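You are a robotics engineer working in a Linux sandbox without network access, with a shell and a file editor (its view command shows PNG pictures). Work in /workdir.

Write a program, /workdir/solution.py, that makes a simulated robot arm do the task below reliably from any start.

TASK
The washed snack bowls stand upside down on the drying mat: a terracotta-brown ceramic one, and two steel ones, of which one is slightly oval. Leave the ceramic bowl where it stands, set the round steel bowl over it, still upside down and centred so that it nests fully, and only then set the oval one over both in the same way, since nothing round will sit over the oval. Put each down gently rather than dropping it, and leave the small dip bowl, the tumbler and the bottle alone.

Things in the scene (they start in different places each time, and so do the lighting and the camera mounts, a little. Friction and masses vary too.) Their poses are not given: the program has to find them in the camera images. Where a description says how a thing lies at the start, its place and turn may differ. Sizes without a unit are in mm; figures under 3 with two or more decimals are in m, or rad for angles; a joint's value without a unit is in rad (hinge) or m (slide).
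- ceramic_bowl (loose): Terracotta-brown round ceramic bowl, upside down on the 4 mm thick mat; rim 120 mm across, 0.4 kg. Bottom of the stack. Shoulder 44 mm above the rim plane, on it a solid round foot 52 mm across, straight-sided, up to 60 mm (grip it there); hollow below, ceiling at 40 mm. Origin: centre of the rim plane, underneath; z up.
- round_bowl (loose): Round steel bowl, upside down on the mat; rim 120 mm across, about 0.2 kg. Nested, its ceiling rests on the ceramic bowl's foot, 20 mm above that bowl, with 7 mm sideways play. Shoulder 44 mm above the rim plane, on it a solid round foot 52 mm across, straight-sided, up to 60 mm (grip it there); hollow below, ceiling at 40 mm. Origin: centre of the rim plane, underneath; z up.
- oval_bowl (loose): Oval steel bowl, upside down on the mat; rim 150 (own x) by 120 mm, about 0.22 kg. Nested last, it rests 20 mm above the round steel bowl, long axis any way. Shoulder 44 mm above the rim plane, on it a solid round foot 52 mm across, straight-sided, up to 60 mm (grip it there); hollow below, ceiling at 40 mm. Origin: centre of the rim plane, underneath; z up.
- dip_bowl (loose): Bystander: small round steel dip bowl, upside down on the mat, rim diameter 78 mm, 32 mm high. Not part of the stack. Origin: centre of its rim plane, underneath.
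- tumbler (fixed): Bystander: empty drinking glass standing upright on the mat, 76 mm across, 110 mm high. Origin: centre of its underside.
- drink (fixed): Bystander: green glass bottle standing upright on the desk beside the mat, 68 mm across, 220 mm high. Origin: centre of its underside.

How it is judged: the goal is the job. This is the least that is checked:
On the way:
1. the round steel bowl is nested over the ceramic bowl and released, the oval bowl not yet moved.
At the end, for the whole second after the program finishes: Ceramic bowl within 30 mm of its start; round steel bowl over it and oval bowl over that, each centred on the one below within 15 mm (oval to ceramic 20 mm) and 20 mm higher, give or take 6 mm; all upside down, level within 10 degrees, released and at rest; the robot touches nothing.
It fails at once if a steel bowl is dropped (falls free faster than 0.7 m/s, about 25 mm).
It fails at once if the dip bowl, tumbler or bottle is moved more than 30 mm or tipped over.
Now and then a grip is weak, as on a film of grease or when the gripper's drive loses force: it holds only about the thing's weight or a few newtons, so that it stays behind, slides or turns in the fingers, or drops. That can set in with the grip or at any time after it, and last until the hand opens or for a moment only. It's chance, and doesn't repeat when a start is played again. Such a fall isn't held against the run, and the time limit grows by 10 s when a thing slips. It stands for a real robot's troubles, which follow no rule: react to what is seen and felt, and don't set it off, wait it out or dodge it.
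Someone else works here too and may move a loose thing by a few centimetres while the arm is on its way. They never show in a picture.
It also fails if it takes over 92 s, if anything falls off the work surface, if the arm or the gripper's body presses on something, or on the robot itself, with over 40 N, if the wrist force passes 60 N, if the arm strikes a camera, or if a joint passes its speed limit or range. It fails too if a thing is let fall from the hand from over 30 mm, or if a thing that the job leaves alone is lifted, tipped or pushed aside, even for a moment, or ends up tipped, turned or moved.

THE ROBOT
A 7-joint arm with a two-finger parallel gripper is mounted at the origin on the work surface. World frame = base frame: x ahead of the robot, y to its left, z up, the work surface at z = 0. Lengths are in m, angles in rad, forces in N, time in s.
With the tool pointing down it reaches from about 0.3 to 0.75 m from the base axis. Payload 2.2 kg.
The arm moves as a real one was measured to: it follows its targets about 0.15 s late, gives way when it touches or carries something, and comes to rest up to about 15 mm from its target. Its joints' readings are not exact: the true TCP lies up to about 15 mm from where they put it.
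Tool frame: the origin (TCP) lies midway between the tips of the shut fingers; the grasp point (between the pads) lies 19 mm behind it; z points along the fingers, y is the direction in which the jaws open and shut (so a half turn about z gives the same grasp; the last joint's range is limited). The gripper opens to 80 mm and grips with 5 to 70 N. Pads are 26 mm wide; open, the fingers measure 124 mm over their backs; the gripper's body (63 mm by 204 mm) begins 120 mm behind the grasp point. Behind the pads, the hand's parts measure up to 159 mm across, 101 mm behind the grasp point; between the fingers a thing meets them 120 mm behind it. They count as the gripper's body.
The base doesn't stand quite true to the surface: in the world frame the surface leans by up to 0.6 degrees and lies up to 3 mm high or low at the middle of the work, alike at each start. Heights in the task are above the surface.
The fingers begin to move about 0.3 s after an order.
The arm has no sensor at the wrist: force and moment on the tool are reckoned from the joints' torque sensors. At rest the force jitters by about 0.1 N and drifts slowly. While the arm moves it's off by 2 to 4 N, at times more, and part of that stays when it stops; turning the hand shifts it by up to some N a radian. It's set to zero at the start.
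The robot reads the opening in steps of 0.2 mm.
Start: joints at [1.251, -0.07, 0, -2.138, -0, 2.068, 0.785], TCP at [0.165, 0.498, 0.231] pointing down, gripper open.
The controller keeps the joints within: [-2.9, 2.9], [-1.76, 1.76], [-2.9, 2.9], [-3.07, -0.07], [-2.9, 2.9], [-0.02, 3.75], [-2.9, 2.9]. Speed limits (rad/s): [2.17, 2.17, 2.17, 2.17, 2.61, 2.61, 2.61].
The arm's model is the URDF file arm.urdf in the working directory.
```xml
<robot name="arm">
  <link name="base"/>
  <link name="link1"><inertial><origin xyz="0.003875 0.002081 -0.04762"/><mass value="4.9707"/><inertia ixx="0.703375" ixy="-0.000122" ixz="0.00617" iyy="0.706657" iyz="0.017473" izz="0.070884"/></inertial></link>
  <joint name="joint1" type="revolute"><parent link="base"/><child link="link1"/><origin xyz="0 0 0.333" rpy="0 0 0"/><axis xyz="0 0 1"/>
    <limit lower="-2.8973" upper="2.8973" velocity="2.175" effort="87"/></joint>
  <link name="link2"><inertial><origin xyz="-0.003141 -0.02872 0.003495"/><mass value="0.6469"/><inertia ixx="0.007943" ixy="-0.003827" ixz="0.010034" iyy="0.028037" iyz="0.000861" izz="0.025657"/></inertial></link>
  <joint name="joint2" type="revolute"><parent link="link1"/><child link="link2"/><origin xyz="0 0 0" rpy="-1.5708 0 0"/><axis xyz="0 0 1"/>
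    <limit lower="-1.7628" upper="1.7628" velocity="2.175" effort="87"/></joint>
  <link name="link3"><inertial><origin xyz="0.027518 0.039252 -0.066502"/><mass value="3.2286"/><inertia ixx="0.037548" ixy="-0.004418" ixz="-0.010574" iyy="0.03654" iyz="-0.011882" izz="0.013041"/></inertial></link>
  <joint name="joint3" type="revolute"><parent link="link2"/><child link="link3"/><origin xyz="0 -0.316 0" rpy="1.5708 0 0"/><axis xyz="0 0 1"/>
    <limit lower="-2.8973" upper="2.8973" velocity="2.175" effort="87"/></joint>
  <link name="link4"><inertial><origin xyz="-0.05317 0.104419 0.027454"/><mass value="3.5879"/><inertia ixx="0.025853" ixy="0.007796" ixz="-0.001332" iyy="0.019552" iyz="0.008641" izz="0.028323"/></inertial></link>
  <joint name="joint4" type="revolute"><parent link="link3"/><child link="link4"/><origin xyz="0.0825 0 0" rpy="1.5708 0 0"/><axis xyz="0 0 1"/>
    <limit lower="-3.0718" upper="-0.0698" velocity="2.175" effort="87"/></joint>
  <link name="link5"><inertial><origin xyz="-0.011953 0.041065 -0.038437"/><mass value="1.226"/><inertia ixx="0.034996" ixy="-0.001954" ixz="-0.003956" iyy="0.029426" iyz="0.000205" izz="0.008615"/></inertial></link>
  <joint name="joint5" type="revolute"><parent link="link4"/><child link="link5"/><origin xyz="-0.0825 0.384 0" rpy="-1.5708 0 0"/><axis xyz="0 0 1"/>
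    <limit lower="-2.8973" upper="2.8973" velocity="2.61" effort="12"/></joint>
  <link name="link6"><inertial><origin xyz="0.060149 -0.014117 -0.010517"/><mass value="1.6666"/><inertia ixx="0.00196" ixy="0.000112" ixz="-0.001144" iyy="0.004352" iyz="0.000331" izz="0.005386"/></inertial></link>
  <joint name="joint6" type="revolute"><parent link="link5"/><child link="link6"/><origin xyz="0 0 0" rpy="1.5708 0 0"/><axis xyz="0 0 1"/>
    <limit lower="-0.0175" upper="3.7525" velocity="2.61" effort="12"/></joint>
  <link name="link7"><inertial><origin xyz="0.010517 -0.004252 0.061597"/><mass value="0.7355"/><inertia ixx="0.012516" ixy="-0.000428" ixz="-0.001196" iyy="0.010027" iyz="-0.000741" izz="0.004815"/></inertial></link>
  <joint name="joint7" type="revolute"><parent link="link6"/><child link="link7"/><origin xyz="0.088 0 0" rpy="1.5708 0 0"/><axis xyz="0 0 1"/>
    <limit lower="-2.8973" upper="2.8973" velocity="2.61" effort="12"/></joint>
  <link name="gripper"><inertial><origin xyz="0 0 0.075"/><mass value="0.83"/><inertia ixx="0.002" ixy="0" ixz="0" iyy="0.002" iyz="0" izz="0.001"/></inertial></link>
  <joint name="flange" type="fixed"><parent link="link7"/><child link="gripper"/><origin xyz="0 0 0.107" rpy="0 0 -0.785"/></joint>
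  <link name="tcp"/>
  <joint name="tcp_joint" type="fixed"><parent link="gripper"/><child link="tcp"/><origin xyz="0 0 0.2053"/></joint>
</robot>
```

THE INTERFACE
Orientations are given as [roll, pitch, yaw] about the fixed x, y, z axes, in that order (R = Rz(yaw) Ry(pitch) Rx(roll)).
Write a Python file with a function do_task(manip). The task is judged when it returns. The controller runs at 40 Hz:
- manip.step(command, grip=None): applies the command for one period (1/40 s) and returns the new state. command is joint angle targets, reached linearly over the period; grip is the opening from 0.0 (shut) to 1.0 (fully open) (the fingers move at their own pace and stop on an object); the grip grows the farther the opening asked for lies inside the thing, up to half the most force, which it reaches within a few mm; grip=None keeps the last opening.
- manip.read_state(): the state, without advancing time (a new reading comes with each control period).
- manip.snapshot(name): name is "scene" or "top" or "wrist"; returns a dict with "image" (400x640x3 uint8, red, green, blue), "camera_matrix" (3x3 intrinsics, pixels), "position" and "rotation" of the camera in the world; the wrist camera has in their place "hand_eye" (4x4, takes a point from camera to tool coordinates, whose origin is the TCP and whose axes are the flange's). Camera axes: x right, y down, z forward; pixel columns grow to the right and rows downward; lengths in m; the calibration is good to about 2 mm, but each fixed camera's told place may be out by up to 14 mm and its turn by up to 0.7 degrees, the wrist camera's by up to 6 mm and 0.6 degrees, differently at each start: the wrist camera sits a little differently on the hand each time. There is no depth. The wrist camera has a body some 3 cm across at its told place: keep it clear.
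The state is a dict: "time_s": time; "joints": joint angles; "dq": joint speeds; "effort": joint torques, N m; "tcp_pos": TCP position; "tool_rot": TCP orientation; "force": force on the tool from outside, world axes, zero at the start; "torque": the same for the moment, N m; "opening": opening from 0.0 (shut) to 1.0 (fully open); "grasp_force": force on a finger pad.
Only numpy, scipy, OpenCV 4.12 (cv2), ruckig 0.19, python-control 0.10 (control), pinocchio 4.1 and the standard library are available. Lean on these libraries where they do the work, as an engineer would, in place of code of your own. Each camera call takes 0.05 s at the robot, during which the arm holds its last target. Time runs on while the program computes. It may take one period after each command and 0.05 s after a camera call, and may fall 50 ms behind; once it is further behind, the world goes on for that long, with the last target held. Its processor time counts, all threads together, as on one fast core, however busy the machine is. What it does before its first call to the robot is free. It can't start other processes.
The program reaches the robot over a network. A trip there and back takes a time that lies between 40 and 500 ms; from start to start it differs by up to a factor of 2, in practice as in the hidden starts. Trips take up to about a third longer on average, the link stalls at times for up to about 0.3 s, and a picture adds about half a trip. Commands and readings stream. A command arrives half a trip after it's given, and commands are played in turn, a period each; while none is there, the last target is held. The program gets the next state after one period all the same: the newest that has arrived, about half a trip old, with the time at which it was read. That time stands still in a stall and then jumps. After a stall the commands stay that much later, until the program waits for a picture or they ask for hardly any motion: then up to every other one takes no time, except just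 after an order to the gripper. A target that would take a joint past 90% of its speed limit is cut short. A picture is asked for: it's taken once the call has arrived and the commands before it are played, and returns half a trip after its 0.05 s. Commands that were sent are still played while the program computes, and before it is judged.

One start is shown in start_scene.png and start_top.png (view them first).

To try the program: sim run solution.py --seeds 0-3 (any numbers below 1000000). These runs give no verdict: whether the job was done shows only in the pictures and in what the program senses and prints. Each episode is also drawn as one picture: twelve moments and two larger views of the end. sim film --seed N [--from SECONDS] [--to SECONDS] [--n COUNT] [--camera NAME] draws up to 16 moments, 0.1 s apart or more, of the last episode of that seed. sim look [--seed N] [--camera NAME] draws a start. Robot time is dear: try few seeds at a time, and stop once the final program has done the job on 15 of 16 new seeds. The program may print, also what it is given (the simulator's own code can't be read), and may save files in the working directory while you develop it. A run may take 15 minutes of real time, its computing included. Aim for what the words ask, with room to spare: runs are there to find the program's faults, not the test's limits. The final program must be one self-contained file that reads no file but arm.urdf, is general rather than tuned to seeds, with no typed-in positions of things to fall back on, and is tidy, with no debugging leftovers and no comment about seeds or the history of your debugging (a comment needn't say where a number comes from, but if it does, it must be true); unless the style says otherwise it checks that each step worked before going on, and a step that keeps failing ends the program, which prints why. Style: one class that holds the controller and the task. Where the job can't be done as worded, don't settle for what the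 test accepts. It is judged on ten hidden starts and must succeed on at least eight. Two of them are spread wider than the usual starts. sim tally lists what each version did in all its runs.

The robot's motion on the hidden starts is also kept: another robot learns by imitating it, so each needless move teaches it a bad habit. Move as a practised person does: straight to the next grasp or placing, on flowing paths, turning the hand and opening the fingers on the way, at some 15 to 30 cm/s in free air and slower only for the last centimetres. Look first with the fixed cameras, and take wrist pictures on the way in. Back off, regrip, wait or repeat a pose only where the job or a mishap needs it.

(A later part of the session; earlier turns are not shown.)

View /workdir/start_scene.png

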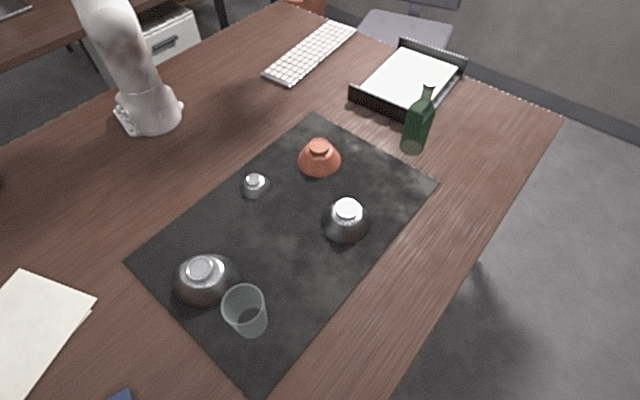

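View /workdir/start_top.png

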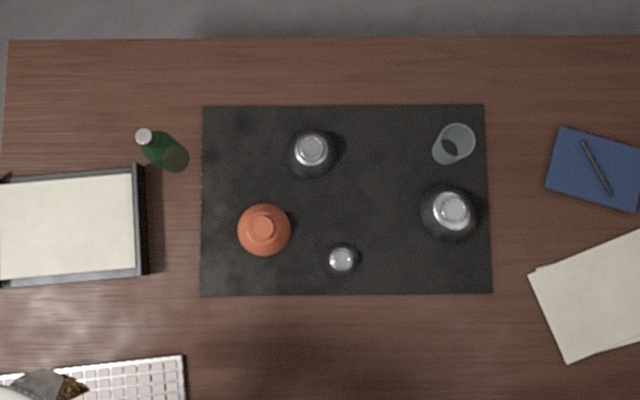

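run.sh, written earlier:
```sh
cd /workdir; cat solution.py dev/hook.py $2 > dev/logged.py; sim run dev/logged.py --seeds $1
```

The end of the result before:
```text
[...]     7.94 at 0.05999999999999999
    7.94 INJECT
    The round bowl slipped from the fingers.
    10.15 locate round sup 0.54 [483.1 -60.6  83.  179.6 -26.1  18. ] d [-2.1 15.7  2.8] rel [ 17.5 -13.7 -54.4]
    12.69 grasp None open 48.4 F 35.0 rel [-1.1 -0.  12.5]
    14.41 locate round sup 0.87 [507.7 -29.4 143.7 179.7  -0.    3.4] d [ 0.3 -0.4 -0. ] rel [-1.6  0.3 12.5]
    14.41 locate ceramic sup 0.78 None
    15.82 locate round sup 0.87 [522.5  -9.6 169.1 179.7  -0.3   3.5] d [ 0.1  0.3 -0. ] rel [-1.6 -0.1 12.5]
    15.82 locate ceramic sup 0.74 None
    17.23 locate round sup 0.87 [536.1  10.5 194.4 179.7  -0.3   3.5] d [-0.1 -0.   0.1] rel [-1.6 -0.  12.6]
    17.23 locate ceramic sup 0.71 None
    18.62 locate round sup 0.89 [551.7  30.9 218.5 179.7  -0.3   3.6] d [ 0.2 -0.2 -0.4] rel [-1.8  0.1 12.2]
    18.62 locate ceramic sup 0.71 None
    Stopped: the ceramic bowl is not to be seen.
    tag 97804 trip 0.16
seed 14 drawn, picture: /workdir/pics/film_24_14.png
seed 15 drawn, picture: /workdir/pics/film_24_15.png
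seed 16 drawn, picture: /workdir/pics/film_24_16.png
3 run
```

```bash
cd /workdir; python3 dev/show.py 97804; python3 - <<'E'
import sys;sys.path.insert(0,'dev')
from off import *
log,pics,loc=pickle.load(open('data/r97804.pkl','rb'));b=BowlStacker(Fake(pics[0]))
for i,cam,clear,n,g,r,p in loc:
    v=b.view(pics[i]['wrist'],cam);p=g if p is None else p
    print(n,np.median(b.sample(v.image,b.project(v,b.grid(p[:3],.012,.004,[0])[None]))[0],0))
E
```

View /workdir/pics/a.png

```text
round [255.  255.  245.5]
round [216.2 212.6 200.6]
ceramic [254.8 209.5 177.2]
round [126.5 119.3 109.6]
round [215.6 212.2 200.8]
ceramic [254.8 215.2 183.1]
round [219.2 215.9 204.2]
ceramic [254.8 219.3 187.8]
round [221.3 217.8 206.1]
ceramic [254.9 220.5 189.1]
round [222.8 219.5 207.5]
ceramic [254.9 221.4 189.6]
```

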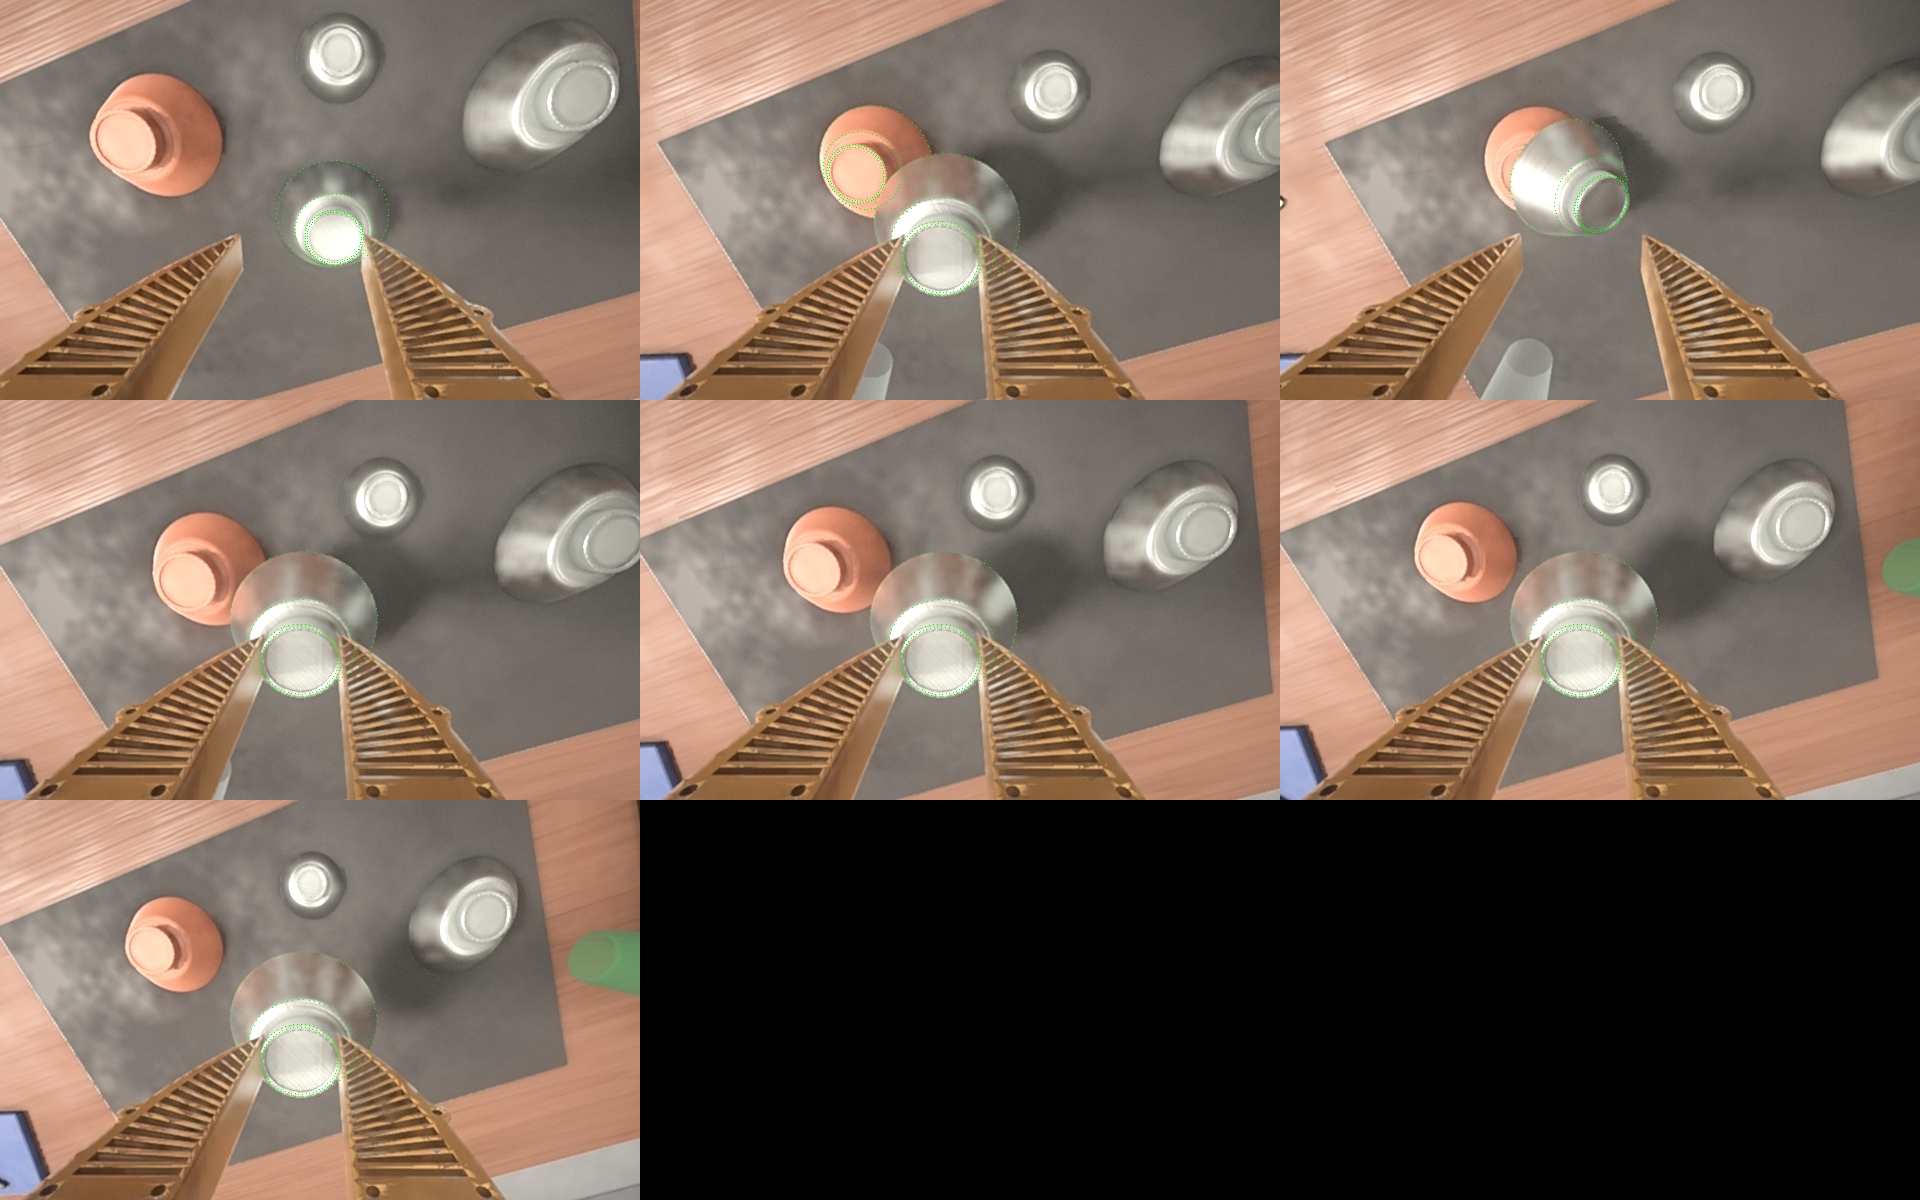

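```bash
cd /workdir; export OPENBLAS_NUM_THREADS=1; python3 - <<'E'
import sys,glob;sys.path.insert(0,'dev')
from off import *
np.set_printoptions(precision=2);C={}
for f in glob.glob('data/old/*')+glob.glob('data/r*'):
    log,pics,loc=pickle.load(open(f,'rb'));b=BowlStacker(Fake(pics[0]))
    for i,cam,clear,n,g,r,p in loc:
        v=b.view(pics[i]['wrist'],cam);p=g if p is None else p
        sh=b.rings([(.048,1,-.038,0,1),(.012,1,0,0,1)]);px=b.trace(v,sh,p)[0];c=b.sample(v.image,px[None])[0];ok=b.sample(np.float32(clear),px[None])[0]>.99;t=c[:,0]/(c[:,1]+1)
        C.setdefault(n,[]).append([np.median(t[:64][ok[:64]]),np.median(t[64:])])
for k,c in C.items():print(k,len(c),np.min(c,0),np.max(c,0))
E
```

```text
round 74 [1.02 1.  ] [1.21 1.07]
ceramic 22 [1.31 1.14] [1.57 1.56]
oval 50 [1.02 1.  ] [1.2  1.07]
```

```bash
cd /workdir; export OPENBLAS_NUM_THREADS=1; PYTHONPATH=dev python3 - <<'E'
from p import patch
patch([
(('        """Whether a fit has this bowl','        rival = "oval"'),'''        """Whether a fit has this bowl's size and colour, and the other steel shape fits no better."""
        if pose[2] < MAT + BOWL_HEIGHT - 0.03:          # a smaller thing seems sunk in the desk
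            return False
        pixels = self.trace(view, self.rings([(0.048, 1, -0.038, STEP, 1), (0.012, 1, 0, STEP, 1)]), pose)[0]
        wall_and_foot = self.sample(view.image, pixels.reshape(2, -1, 2)) + 1
        redness = np.median(wall_and_foot[..., 0] / wall_and_foot[..., 1], axis=1).mean()
        # The ranges overlap: glare pales the ceramic, and steel mirrors it.
        if name == "ceramic":
            return redness > 1.12
        if redness > 1.22:
            return False
'''),
("= 0.52, 0.66","= 0.50, 0.64"),
("0.2 * np.linalg.norm(shift[3:]))","0.2 * abs(shift[3]) + 0.4 * np.linalg.norm(shift[4:]))"),
])
s=open('dev/replay.py').read()
s=s[:s.index("        if r>.05")]+'''        if r>.05 and q is not None:
            w=b.locate(v,'oval' if n!='oval' else 'round',g,r)
            b.hide(v,b.bowl_shape(n).points,b.frame(q));a=b.locate(v,n,g,.16)
            if w is not None or a is not None:neg.append(f'FALSE {n} {w is not None} {None if a is None else a*U}')
    return out+' '.join(neg)
'''+s[s.index("if __name__"):]
open('dev/replay.py','w').write(s.replace("+' %dms'%(t*1e3)",""))
E
python3 dev/replay.py 'data/old/*' | grep -E "NONE|FALSE"; python3 dev/replay.py 'data/r*'
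cat > dev/w2.py <<'E'

# fault injection: the bowl, then the stack, is 30 mm from where the last picture put it
_lower=_B.lower;_grasp=_B.grasp
def _l(s,h,ih,t):
    s.nl=getattr(s,'nl',0)+1
    if s.nl in(1,3):t+=.03*s.heading(s.nl*1.1)
    return _lower(s,h,ih,t)
def _g(s,n):
    if not hasattr(s,'g'+n):setattr(s,'g'+n,1);s.bowls[n]=s.bowls[n]+.028*s.heading(s.ref[3]+1.57*(n=='round'))
    return _grasp(s,n)
_B.lower=_l;_B.grasp=_g
E
sh dev/run.sh 16 "dev/drop.py dev/w.py" | grep -v mounts;sh dev/run.sh 17 "dev/w2.py" | grep -v mounts
```

```text
/r074 | r 0.79 z61 t0.0 | r 0.79 z142 t0.0 | c 0.90 z64 t0.1 | r 0.82 z81 t0.0 | o 0.88 z61 t0.0 | o 0.75 z166 t0.0 | r 0.87 z82 t0.0 | o 0.83 z102 t0.0FALSE oval True None FALSE round True None
/r229 | r 0.83 z62 t0.1 | r 0.92 z143 t1.9 | c 0.79 z60 t0.0 | r 0.90 z81 t0.0 | o 0.87 z62 t0.1 | o 0.76 z162 t1.5 | r 0.84 z81 t0.0 | o 0.75 z100 t0.0FALSE round True None FALSE oval True None FALSE round True None
/r303 | r 0.75 z62 t0.0 | r 0.74 z137 t0.0 | c 0.84 z62 t0.1 | r 0.70 z80 t0.0 | o 0.78 z62 t0.0 | o 0.73 z159 t0.0 | r 0.89 z81 t0.0 | o 0.71 z100 t0.0FALSE oval True None FALSE round True None
48301 | r 0.85 z61 t0.1 | r 0.74 z144 t2.1 | c 0.75 z58 t0.1 | r 0.79 z80 t0.0 | o 0.90 z62 t1.2 | o 0.77 z164 t2.4 | r 0.92 z78 t0.1 | o 0.77 z101 t1.6FALSE round True None
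/r500 | r 0.71 z62 t0.0 | r 0.80 z144 t0.0 | c 0.82 z63 t0.1 | r 0.80 z82 t0.0 | o 0.83 z61 t0.0 | o 0.87 z166 t0.0 | r 0.84 z85 t0.0 | o 0.79 z104 t0.0FALSE round True None
/r569 | r 0.87 z62 t0.0 | r 0.75 z144 t0.0 | c 0.84 z61 t0.0 | r 0.83 z79 t0.0 | o 0.84 z63 t0.0 | o 0.77 z166 t0.0 | r 0.94 z82 t0.0 | o 0.78 z101 t0.0FALSE oval True None FALSE round True None
65136 | r 0.84 z57 t0.0 | r 0.82 z139 t0.0 | c 0.84 z57 t0.8 | r 0.94 z77 t0.0 | o 0.80 z60 t0.0 | o 0.82 z158 t1.1 | r 0.94 z79 t0.1 | o 0.76 z99 t0.0FALSE round True None FALSE oval True None FALSE round True None
/r769 | r 0.93 z61 t0.0 | r 0.83 z140 t0.0 | c 0.73 z62 t0.0 | r 0.83 z83 t0.0 | o 0.85 z62 t0.1 | o 0.71 z165 t0.0 | r 0.85 z81 t0.0 | o 0.76 z100 t0.0FALSE round True None FALSE oval True None FALSE round True None
/r904 | r 0.75 z61 t0.0 | r 0.83 z147 t0.0 | c 0.86 z63 t0.1 | r 0.85 z81 t0.0 | o 0.83 z59 t0.0 | o 0.78 z162 t0.0 | r 0.94 z81 t0.1 | o 0.87 z99 t0.0FALSE oval True None
95196 | r 0.78 z62 t0.1 | r 0.81 z145 t0.0 | c 0.86 z63 t0.0 | r 0.84 z83 t0.0 | o 0.87 z61 t0.1 | o 0.75 z167 t0.0 | r 0.73 z83 t0.0 | o 0.82 z102 t0.0FALSE round True None
/r997 | r 0.87 z63 t0.0 | r 0.81 z144 t0.0 | c 0.90 z63 t0.1 | r 0.78 z83 t0.0 | o 0.80 z61 t0.0 | o 0.70 z166 t0.0 | r 0.89 z82 t1.0 | o 0.73 z104 t0.0FALSE oval True None FALSE round True None
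00275 | r 0.89 z61 t0.8 | r 0.84 z145 t1.2 | c 0.69 z60 t0.0 | r 0.87 z82 t17.2 | r 0.81 z143 t0.0 | c 0.77 z60 t0.0 | r 0.86 z81 t1.1 | o 0.89 z61 t0.7 | o 0.82 z166 t1.1 | r 0.86 z78 t0.0 | o 0.75 z90 t29.4 | o 0.77 z163 t0.0 | r 0.82 z78 t0.0 | o 0.80 z100 t1.1FALSE round True None
16592 | r 0.76 z62 t0.0 | r 0.74 z61 t0.0 | r 0.92 z146 t0.0 | c 0.83 z62 t0.1 | r 0.90 z81 t0.0 | o 0.86 z62 t0.0 | o 0.78 z63 t0.0 | o 0.74 z165 t0.0 | r 0.90 z82 t0.1 | o 0.87 z101 t0.0FALSE round True None
88892 | r 0.89 z58 t1.0 | r 0.79 z143 t1.6 | c 0.87 z62 t1.6 | r 0.83 z83 t32.1 | r 0.75 z147 t1.5 | c 0.89 z61 t1.6 | r 0.78 z82 t0.7 | o 0.87 z60 t0.0 | o 0.67 z165 t0.0 | r 0.84 z81 t1.3 | o 0.78 z90 t34.3 | o 0.71 z164 t2.0 | r 0.89 z81 t1.4 | o 0.86 z101 t1.2
97804 | r 0.74 z63 t0.1 | r 0.80 z146 t0.0 | c 0.71 z60 t0.0 | r 0.54 z83 t31.5 | r 0.87 z144 t3.4 | c 0.71 z61 t0.0 | r 0.87 z169 t3.5 | c 0.69 z60 t0.0 | r 0.87 z194 t3.5 | c 0.69 z59 t0.0 | r 0.89 z219 t3.6 | c 0.71 z59 t0.0FALSE ceramic True None FALSE ceramic True None
seed 16: ran (20.84 s, 2.14 s of it while the program computed)
  peaks (forces smoothed over 0.04 s; joint_speed as a share of its limit): {'wrist_N': 5.99, 'joint_speed': 0.51}; upsets: ['round_bowl was moved 20 mm at 2.6 s']
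  printed:
    3.83 locate round sup 0.75 [575.5  16.9  62.5 179.4   0.1   0. ] d [32.4 13.  -1.5] rel [-15.4 -23.3 -61.1]
    5.68 grasp None open 48.3 F 35.6 rel [-0.7  0.3 12.1]
    7.39 locate round sup 0.85 [504.7 -55.8 146.  179.6   0.   -0. ] d [-0.   0.8 -0.1] rel [-0.5 -0.5 12. ]
    7.39 locate ceramic sup 0.73 [ 441.4 -118.3   60.2   -0.    -0.     0. ] d [13.4 15.7 -2.3] rel [ 38.5  79.5 -73.7]
    7.87 at 0.08499999999999996
    7.87 INJECT
    The round bowl slipped from the fingers.
    10.23 locate round sup 0.73 [ 440.7 -118.3   60.8  179.5   -0.     0. ] d [-62.6 -59.2 -19.4] rel [ 49.2  77.7 -76.7]
    12.58 grasp None open 48.6 F 35.0 rel [-0.1 -0.4 13.1]
    14.38 locate round sup 0.80 None
    14.38 locate ceramic sup 0.71 None
    15.90 locate round sup 0.78 None
    15.90 locate ceramic sup 0.71 None
    17.46 locate round sup 0.80 None
    17.46 locate ceramic sup 0.74 None
    18.99 locate round sup 0.74 None
    18.99 locate ceramic sup 0.72 None
    Stopped: the ceramic bowl is not to be seen.
    tag 97804 trip 0.16
seed 16 drawn, picture: /workdir/pics/film_25_16.png
1 run
seed 17: ran (51.65 s, 1.42 s of it while the program computed)
  peaks (forces smoothed over 0.04 s; joint_speed as a share of its limit): {'wrist_N': 25.58, 'joint_speed': 0.61}
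  printed:
    4.68 locate round sup 0.88 [ 536.8 -233.7   57.6  153.1   -0.    -0. ] d [ 18.9 -16.   -6.4] rel [  1.7 -21.9 -66.1]
    6.53 grasp was not caught by its foot open 41.5 F 4.9 rel [ 1.2 15.1 -0.4]
    The round bowl was not caught by its foot.
    8.94 locate round sup 0.78 [ 536.9 -233.7   57.5  153.1   -0.    -0. ] d [26.5 -9.3 -0.1] rel [  9.6 -29.4 -57.1]
    10.75 grasp was not caught by its foot open 66.3 F 20.9 rel [-1.4 -0.2 14.1]
    The round bowl was not caught by its foot.
    13.02 locate round sup 0.80 [ 538.6 -232.8   61.4  153.1    0.    -0. ] d [1.7 0.9 3.8] rel [ 13.   -1.4 -54.7]
    14.72 grasp None open 48.4 F 35.4 rel [-0.4 -0.4 12.6]
    17.10 locate round sup 0.81 [512.   -3.9 141.3 153.1  -0.   -0. ] d [-0.4  0.1  0.2] rel [-0.4  0.  12.7]
    17.10 locate ceramic sup 0.83 [516.   93.5  62.4  -0.    0.   -0. ] d [ 16.  -12.5   4.8] rel [ 92.8  28.9 -66.1]
    19.34 lower True off [-2.9 -0.8 19.7] dF 8.5
    20.26 locate round sup 0.58 [530.4 123.7  79.2 153.  -24.2   9.8] d [ 3.7  4.3 -2.9] rel [ 4.5 -1.5  9.1]
    The round bowl did not nest.
    23.22 locate round sup 0.84 [527.5 121.2  82.2 153.  -20.   10.1] d [-2.9 -2.6  3. ] rel [  8.8  -3.6 -56. ]
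    25.84 grasp None open 48.3 F 35.0 rel [-0.3 -0.  12.4]
    28.12 locate round sup 0.83 [440.3  52.7 146.1 153.3  -0.    0. ] d [-0.3  0.2 -0.9] rel [-0.6  0.1 11.6]
    28.12 locate ceramic sup 0.80 [514.6  93.2  62.9   0.    0.    0. ] d [-15.1 -27.1   0.5] rel [ 42.5  73.  -71.5]
    30.22 lower True off [-0.6  0.3 19.2] dF 3.5
    31.24 locate round sup 0.81 [515.   93.1  83.9 153.1  -0.   -0. ] d [ 1.1 -0.4  1.9] rel [ 0.2  0.  13.3]
    34.00 locate oval sup 0.77 [664.7  -9.7  60.   94.6   0.   -0. ] d [18.5 -9.1  2.4] rel [  7.5 -19.6 -57.4]
    36.12 grasp was not caught by its foot open 43.8 F 0.0 rel [-0.8 -0.5 12.2]
    The oval bowl was not caught by its foot.
    37.74 locate oval sup 0.82 [664.9  -9.7  60.2  94.    0.   -0. ] d [ -9.1 -26.4   0.1] rel [-15.6   5.8 -59.3]
    39.64 grasp None open 48.4 F 35.0 rel [ 0.6 -0.2 12.5]
    The oval bowl slipped from the fingers.
    41.93 locate oval sup 0.72 [667.3 -10.   60.1  94.5   0.   -0. ] d [ 1.9 -0.2 -2.8] rel [  9.7  -0.1 -62.4]
    43.71 grasp None open 47.3 F 31.0 rel [-1.3 -0.8 11.9]
    45.57 locate oval sup 0.81 [604.9  28.9 167.1  93.5   0.   -0. ] d [-1.1 -0.2  0.8] rel [-1.6  0.2 12.8]
    45.57 locate round sup 0.95 [515.8  94.   81.9 153.1   0.    0. ] d [ 0.8  0.9 -2.1] rel [ 50.4  97.9 -72. ]
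    47.96 lower True off [ 8.8  1.4 26.1] dF 5.2
    49.02 locate oval sup 0.78 [494.9  90.9 104.3  92.7  -0.   -2.6] d [-0.   0.2 -3.7] rel [-0.5 -2.4 12.8]
    Both steel bowls are nested over the ceramic one.
    tag 81358 trip 0.28
seed 17 drawn, picture: /workdir/pics/film_26_17.png
1 run
```

```bash
cd /workdir; export OPENBLAS_NUM_THREADS=1; PYTHONPATH=dev python3 - <<'E'
from p import patch
patch([
(('        """Whether a fit has this bowl','    def find_feet'),'''        """Whether a fit is this bowl and no other, by its size, place, colour and shape."""
        if pose[2] < STANDING - 0.03:                   # a smaller thing seems sunk in the desk
            return False
        if any(key != name and np.linalg.norm((other - pose)[:2]) < 0.03 and abs(other[2] - pose[2]) < 0.01
               for key, other in self.bowls.items()):
            return False
        pixels = self.trace(view, self.rings([(0.048, 1, -0.038, STEP, 1), (0.012, 1, 0, STEP, 1)]), pose)[0]
        colours = self.sample(view.image, pixels.reshape(2, -1, 2)) + 1
        clear = self.sample(view.clear, pixels.reshape(2, -1, 2)) > 0.99
        if not clear.any(axis=1).all():
            return False
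        wall, foot = (np.median(part[seen, 0] / part[seen, 1]) for part, seen in zip(colours, clear))
        if (wall > 1.27 or foot > 1.11) != (name == "ceramic"):     # glare can pale the foot
            return False
        if name == "ceramic":
            return True
        rival = "oval" if name == "round" else "round"
        starts = [np.r_[pose[:3], yaw, tilt] for yaw, tilt in product(TURNS[rival], (pose[4:], (0, 0)))]
        return self.search(view, self.bowl_shape(rival), starts, 0.004, (-0.01, 0, 0.01))[1] < support + 0.03

'''),
("FOOT_HEIGHT = 0.016\n","STANDING = SURFACE + MAT + BOWL_HEIGHT   # top of a bowl that stands on the mat\nFOOT_HEIGHT = 0.016\n"),
("MAT = 0.004\n","SURFACE = -0.003                        # the desk's height, as measured with the wrist camera\nMAT = 0.004\n"),
("        top = MAT + BOWL_HEIGHT\n",""),(":2], top, 0, 0, 0]",":2], STANDING, 0, 0, 0]"),("top - 0.012","STANDING - 0.01"),("axis=0), top, self","axis=0), STANDING, self"),
("GRIP_DEPTH = 0.0125 ","GRIP_DEPTH = 0.012  "),
("        axis = np.r_[self.frame(goal)","        if abs(goal[2] - STANDING) < 0.008 and not goal[4:].any():\n            goal[2] = (goal[2] + STANDING) / 2          # depth is what one picture tells worst\n        axis = np.r_[self.frame(goal)"),
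("        return bears and -0.016 < gap() < 0.010","        pushed_aside = np.linalg.norm(self.hand[:2, 3] - goal[:2]) > 0.005\n        return bears and -0.016 < gap() < 0.010 and not pushed_aside"),
("True if that is at nesting height.","True if it does so where it nests."),
("            self.let_go()\n            self.approach","            self.let_go()\n            self.trim = np.zeros(3)     # an unplanned contact winds it up\n            self.approach"),
])
E
python3 dev/replay.py 'data/old/*' | grep -E "NONE|FALSE"; python3 dev/replay.py 'data/r*'; python3 dev/show.py 81358
```

View /workdir/pics/b.png

```text
/r303 | r 0.75 z62 t0.0 | r 0.74 z137 t0.0 | c 0.84 z62 t0.1 | r 0.70 z80 t0.0 | o 0.78 z62 t0.0 | o 0.73 z159 t0.0 | r 0.89 z81 t0.0 | o 0.71 z100 t0.0FALSE round True None
/r569 | r 0.87 z62 t0.0 | r 0.75 z144 t0.0 | c 0.84 z61 t0.0 | r 0.83 z79 t0.0 | o 0.84 z63 t0.0 | o 0.77 z166 t0.0 | r 0.94 z82 t0.0 | o 0.78 z101 t0.0FALSE round True None
65136 | r 0.84 z57 t0.0 | r 0.82 z139 t0.0 | c 0.84 z57 t0.8 | r 0.94 z77 t0.0 | o 0.80 z60 t0.0 | o 0.82 z158 t1.1 | r 0.94 z79 t0.1 | o 0.76 z99 t0.0FALSE oval True None
00275 | r 0.89 z61 t0.8 | r 0.84 z145 t1.2 | c 0.69 z60 t0.0 | r 0.87 z82 t17.2 | r 0.81 z143 t0.0 | c 0.77 z60 t0.0 | r 0.86 z81 t1.1 | o 0.89 z61 t0.7 | o 0.82 z166 t1.1 | r 0.86 z78 t0.0 | o 0.75 z90 t29.4 | o 0.77 z163 t0.0 | r 0.82 z78 t0.0 | o 0.80 z100 t1.1
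16592 | r 0.76 z62 t0.0 | r 0.74 z61 t0.0 | r 0.92 z146 t0.0 | c 0.83 z62 t0.1 | r 0.90 z81 t0.0 | o 0.86 z62 t0.0 | o 0.78 z63 t0.0 | o 0.74 z165 t0.0 | r 0.90 z82 t0.1 | o 0.87 z101 t0.0
81358 | r 0.88 z58 t0.1 | r 0.75 z58 t0.0 | r 0.76 z61 t0.0 | r 0.75 z141 t0.0 | c 0.82 z62 t0.0 | r 0.58 z79 t25.9 | r 0.84 z82 t22.3 | r 0.80 z146 t0.0 | c 0.78 z63 t0.0 | r 0.75 z84 t0.0 | o 0.72 z60 t0.0 | o 0.81 z60 t0.0 | o 0.71 z60 t0.0 | o 0.77 z167 t0.0 | r 0.92 z82 t0.0 | o 0.78 z104 t2.6
88892 | r 0.89 z58 t1.0 | r 0.79 z143 t1.6 | c 0.87 z62 t1.6 | r 0.83 z83 t32.1 | r 0.75 z147 t1.5 | c 0.89 z61 t1.6 | r 0.78 z82 t0.7 | o 0.87 z60 t0.0 | o 0.67 z165 t0.0 | r 0.84 z81 t1.3 | o 0.78 z90 t34.3 | o 0.71 z164 t2.0 | r 0.89 z81 t1.4 | o 0.86 z101 t1.2
97804 | r 0.75 z62 t0.1 | r 0.80 z146 t0.0 | c 0.70 z60 t0.0 | r 0.74 z79 t20.9 | r 0.80 NONE | c 0.70 NONE | r 0.78 NONE | c 0.71 NONE | r 0.80 NONE | c 0.70 NONE | r 0.74 NONE | c 0.68 NONE
```

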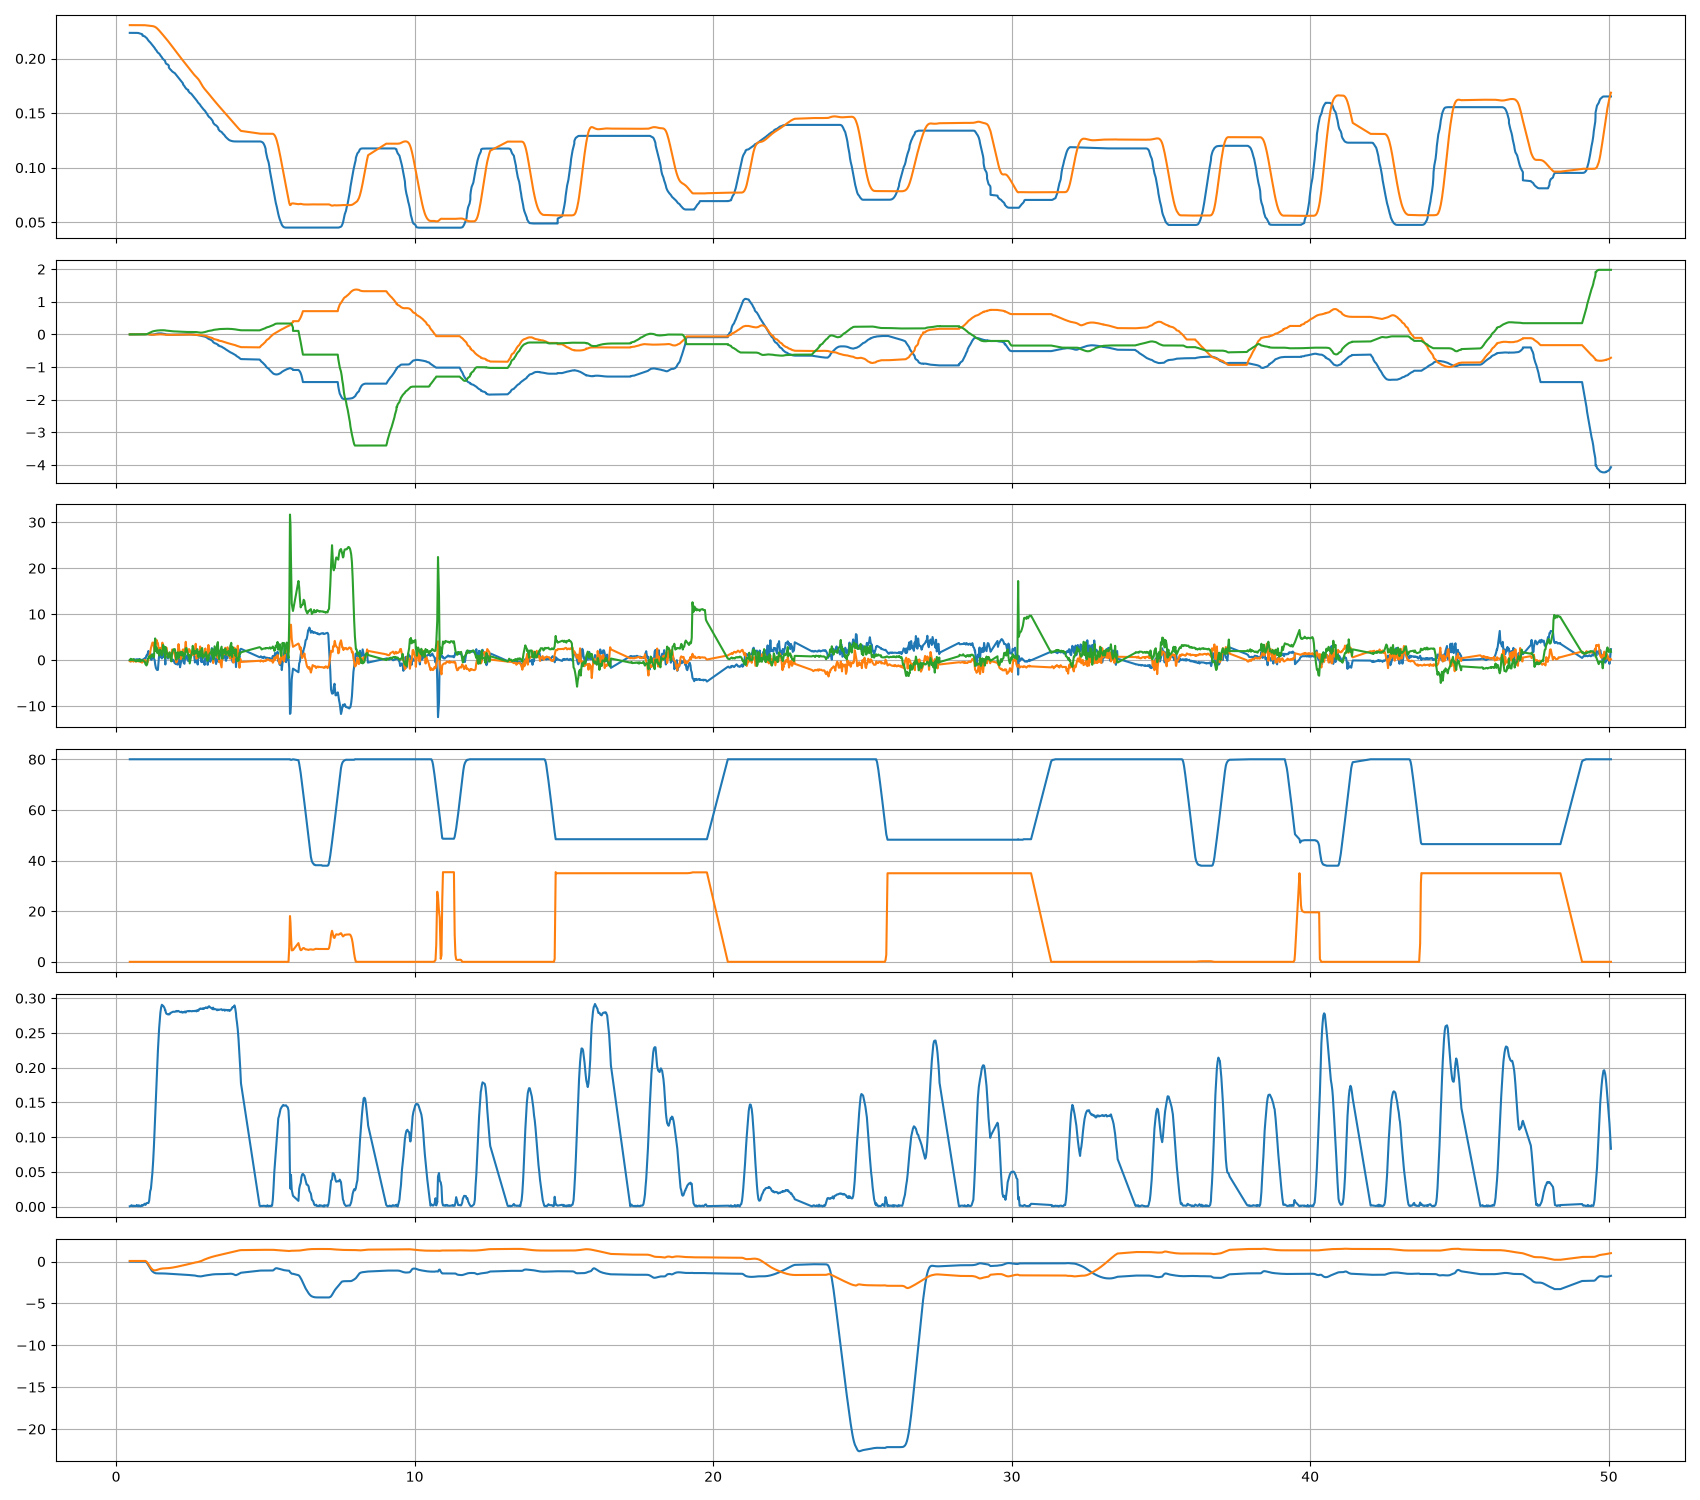

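```bash
cd /workdir; export OPENBLAS_NUM_THREADS=1; PYTHONPATH=dev python3 - <<'E'
from p import patch
patch([
("SQUEEZE = 0.038\nEMPTY = 0.045 ","SQUEEZE = 0.035\nEMPTY = 0.043 "),
("clear = self.follow(path[-8:], lambda: self.push() > limit)","self.follow(path[-8:], lambda: self.push() > limit)\n            self.hold(1.5, lambda: self.push() > limit or self.opening() < 0.076)\n            clear = self.opening() < 0.076"),
(("        self.hold(1.5, lambda: self.opening() < 0.072)","        if not EMPTY <"),'''        self.hold(1.2, lambda: self.opening() < (FOOT_WIDTH if self.state["grasp_force"] > 20 else EMPTY),
                  free=False)
'''),
(("        if (wall > 1.27",'        rival = "oval"'),'''        if name == "ceramic":
            return wall > 1.22 or foot > 1.13           # glare can pale its foot
        if wall > 1.28 or foot > 1.13:                  # a steel wall mirrors some red
            return False
'''),
("[:2]) < 0.03 and abs(other","[:2]) < 0.04 and abs(other"),
])
E
mkdir -p data/top; for s in $(seq 500 547); do f=$(sim look --seed $s --camera top | cut -d' ' -f2); mv $f data/top/$s.png; done
cat > dev/tt.py <<'E'
import sys,glob;sys.path.insert(0,'dev')
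from off import *
d=pickle.load(open('data/s2.pkl','rb'));d['top']['position']=[.4,.068,1.187];d['top']['rotation']=[-2.998,0,-1.571];c=d['top'];L=[];bad={}
for f in sorted(glob.glob('data/top/*')):
    im=cv2.imread(f)[...,::-1].copy();ref=None
    for k,g in enumerate([1,.55,1.6,[1.12,1,.85],[.9,1,1.15]]):
        c['image']=np.clip(im*np.array(g,float),0,255).astype(np.uint8);b=BowlStacker(Fake(d))
        try:b.survey()
        except RuntimeError:print(f,g,'FAIL');continue
        x=np.array([b.bowls[n][:2] for n in STRETCH]+[o[:2] for o in b.obstacles])
        if k==0:
            ref=x;v=b.view(c,pin.SE3(pin.rpy.rpyToMatrix(np.array(c['rotation'])),np.array(c['position'])).homogeneous);o=im.copy()
            for n,p in b.bowls.items():draw(b,o,v,b.rings([(.066,STRETCH[n],-.06,0,0)]),p,{'round':(0,255,0),'oval':(0,160,255),'ceramic':(255,255,255)}[n])
            for X,Y,r,h in b.obstacles:draw(b,o,v,b.rings([(r,1,0,0,0),(r,1,h,0,0)]),np.r_[X,Y,0,0,0,0],(255,255,0))
            L.append(cv2.resize(o[80:320,120:540],None,fx=.78,fy=.78,interpolation=cv2.INTER_AREA))
        elif ref is not None and abs(x-ref).max()>.015:print(f,g,abs(x-ref).max(1)*1e3)
while len(L)%6:L.append(L[0]*0)
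cv2.imwrite('pics/a.png',np.vstack([np.hstack(L[k:k+6]) for k in range(0,len(L),6)])[...,::-1])
E
python3 dev/tt.py
```

View /workdir/pics/a.png

```text
data/top/502.png 1.6 [540.    3.2   0.3   0.    3. ]
data/top/503.png 1.6 [  0.    0.4   0.5   0.  306. ]
data/top/504.png 1.6 [720.    0.1   0.1   0.    0. ]
data/top/505.png 1.6 [573.    1.8   0.2   0.    0. ]
data/top/505.png [1.12, 1, 0.85] FAIL
data/top/507.png 1 FAIL
data/top/507.png 0.55 FAIL
data/top/507.png [1.12, 1, 0.85] FAIL
data/top/507.png [0.9, 1, 1.15] FAIL
data/top/508.png 1.6 [606.    1.2   0.3   0.    3. ]
data/top/509.png 1.6 [684.    0.4   0.6   0.    0. ]
data/top/511.png 1.6 [633.    0.2   2.    3.    0. ]
data/top/513.png 1.6 [  3.    0.3   0.1   0.  321. ]
data/top/514.png 1.6 [258.    0.1   0.9   3.    3. ]
data/top/516.png 0.55 [  0.    0.1   0.2   0.  222. ]
data/top/516.png 1.6 [612.    2.3   0.6   0.    6. ]
data/top/517.png 1.6 [219.    0.7   0.6   0.    3. ]
data/top/518.png 1.6 [648.    0.9   0.3   3.  348. ]
data/top/519.png [0.9, 1, 1.15] FAIL
data/top/520.png 1.6 [378.    4.2   0.6   0.    0. ]
data/top/523.png 1.6 [696.    2.6   0.4   0.    3. ]
data/top/525.png [1.12, 1, 0.85] FAIL
data/top/528.png 1.6 [459.    0.1   2.5   0.    3. ]
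data/top/528.png [0.9, 1, 1.15] FAIL
data/top/529.png [1.12, 1, 0.85] FAIL
data/top/531.png 0.55 [  0.    0.    0.1   0.  225. ]
data/top/531.png 1.6 [405.    2.1   0.7   0.    3. ]
data/top/532.png 1.6 [477.    1.1   2.8   0.    3. ]
data/top/533.png 1.6 [  3.    0.4   3.3   0.  279. ]
data/top/535.png [1.12, 1, 0.85] FAIL
data/top/536.png 1.6 [321.    3.2   0.9   3.    0. ]
data/top/537.png 1.6 [  3.   0.   1.   0. 273.]
data/top/538.png 1.6 [528.    2.4   0.5   0.    0. ]
data/top/539.png 1.6 [  3.    0.    1.5   0.  303. ]
data/top/540.png 0.55 [  0.    0.1   0.    0.  216. ]
data/top/540.png 1.6 [732.    0.2   0.1   0.    3. ]
data/top/542.png 1.6 [636.    1.7   0.5   0.    0. ]
data/top/546.png 1.6 [276.    0.7   3.2   0.    0. ]
data/top/546.png [1.12, 1, 0.85] FAIL
```

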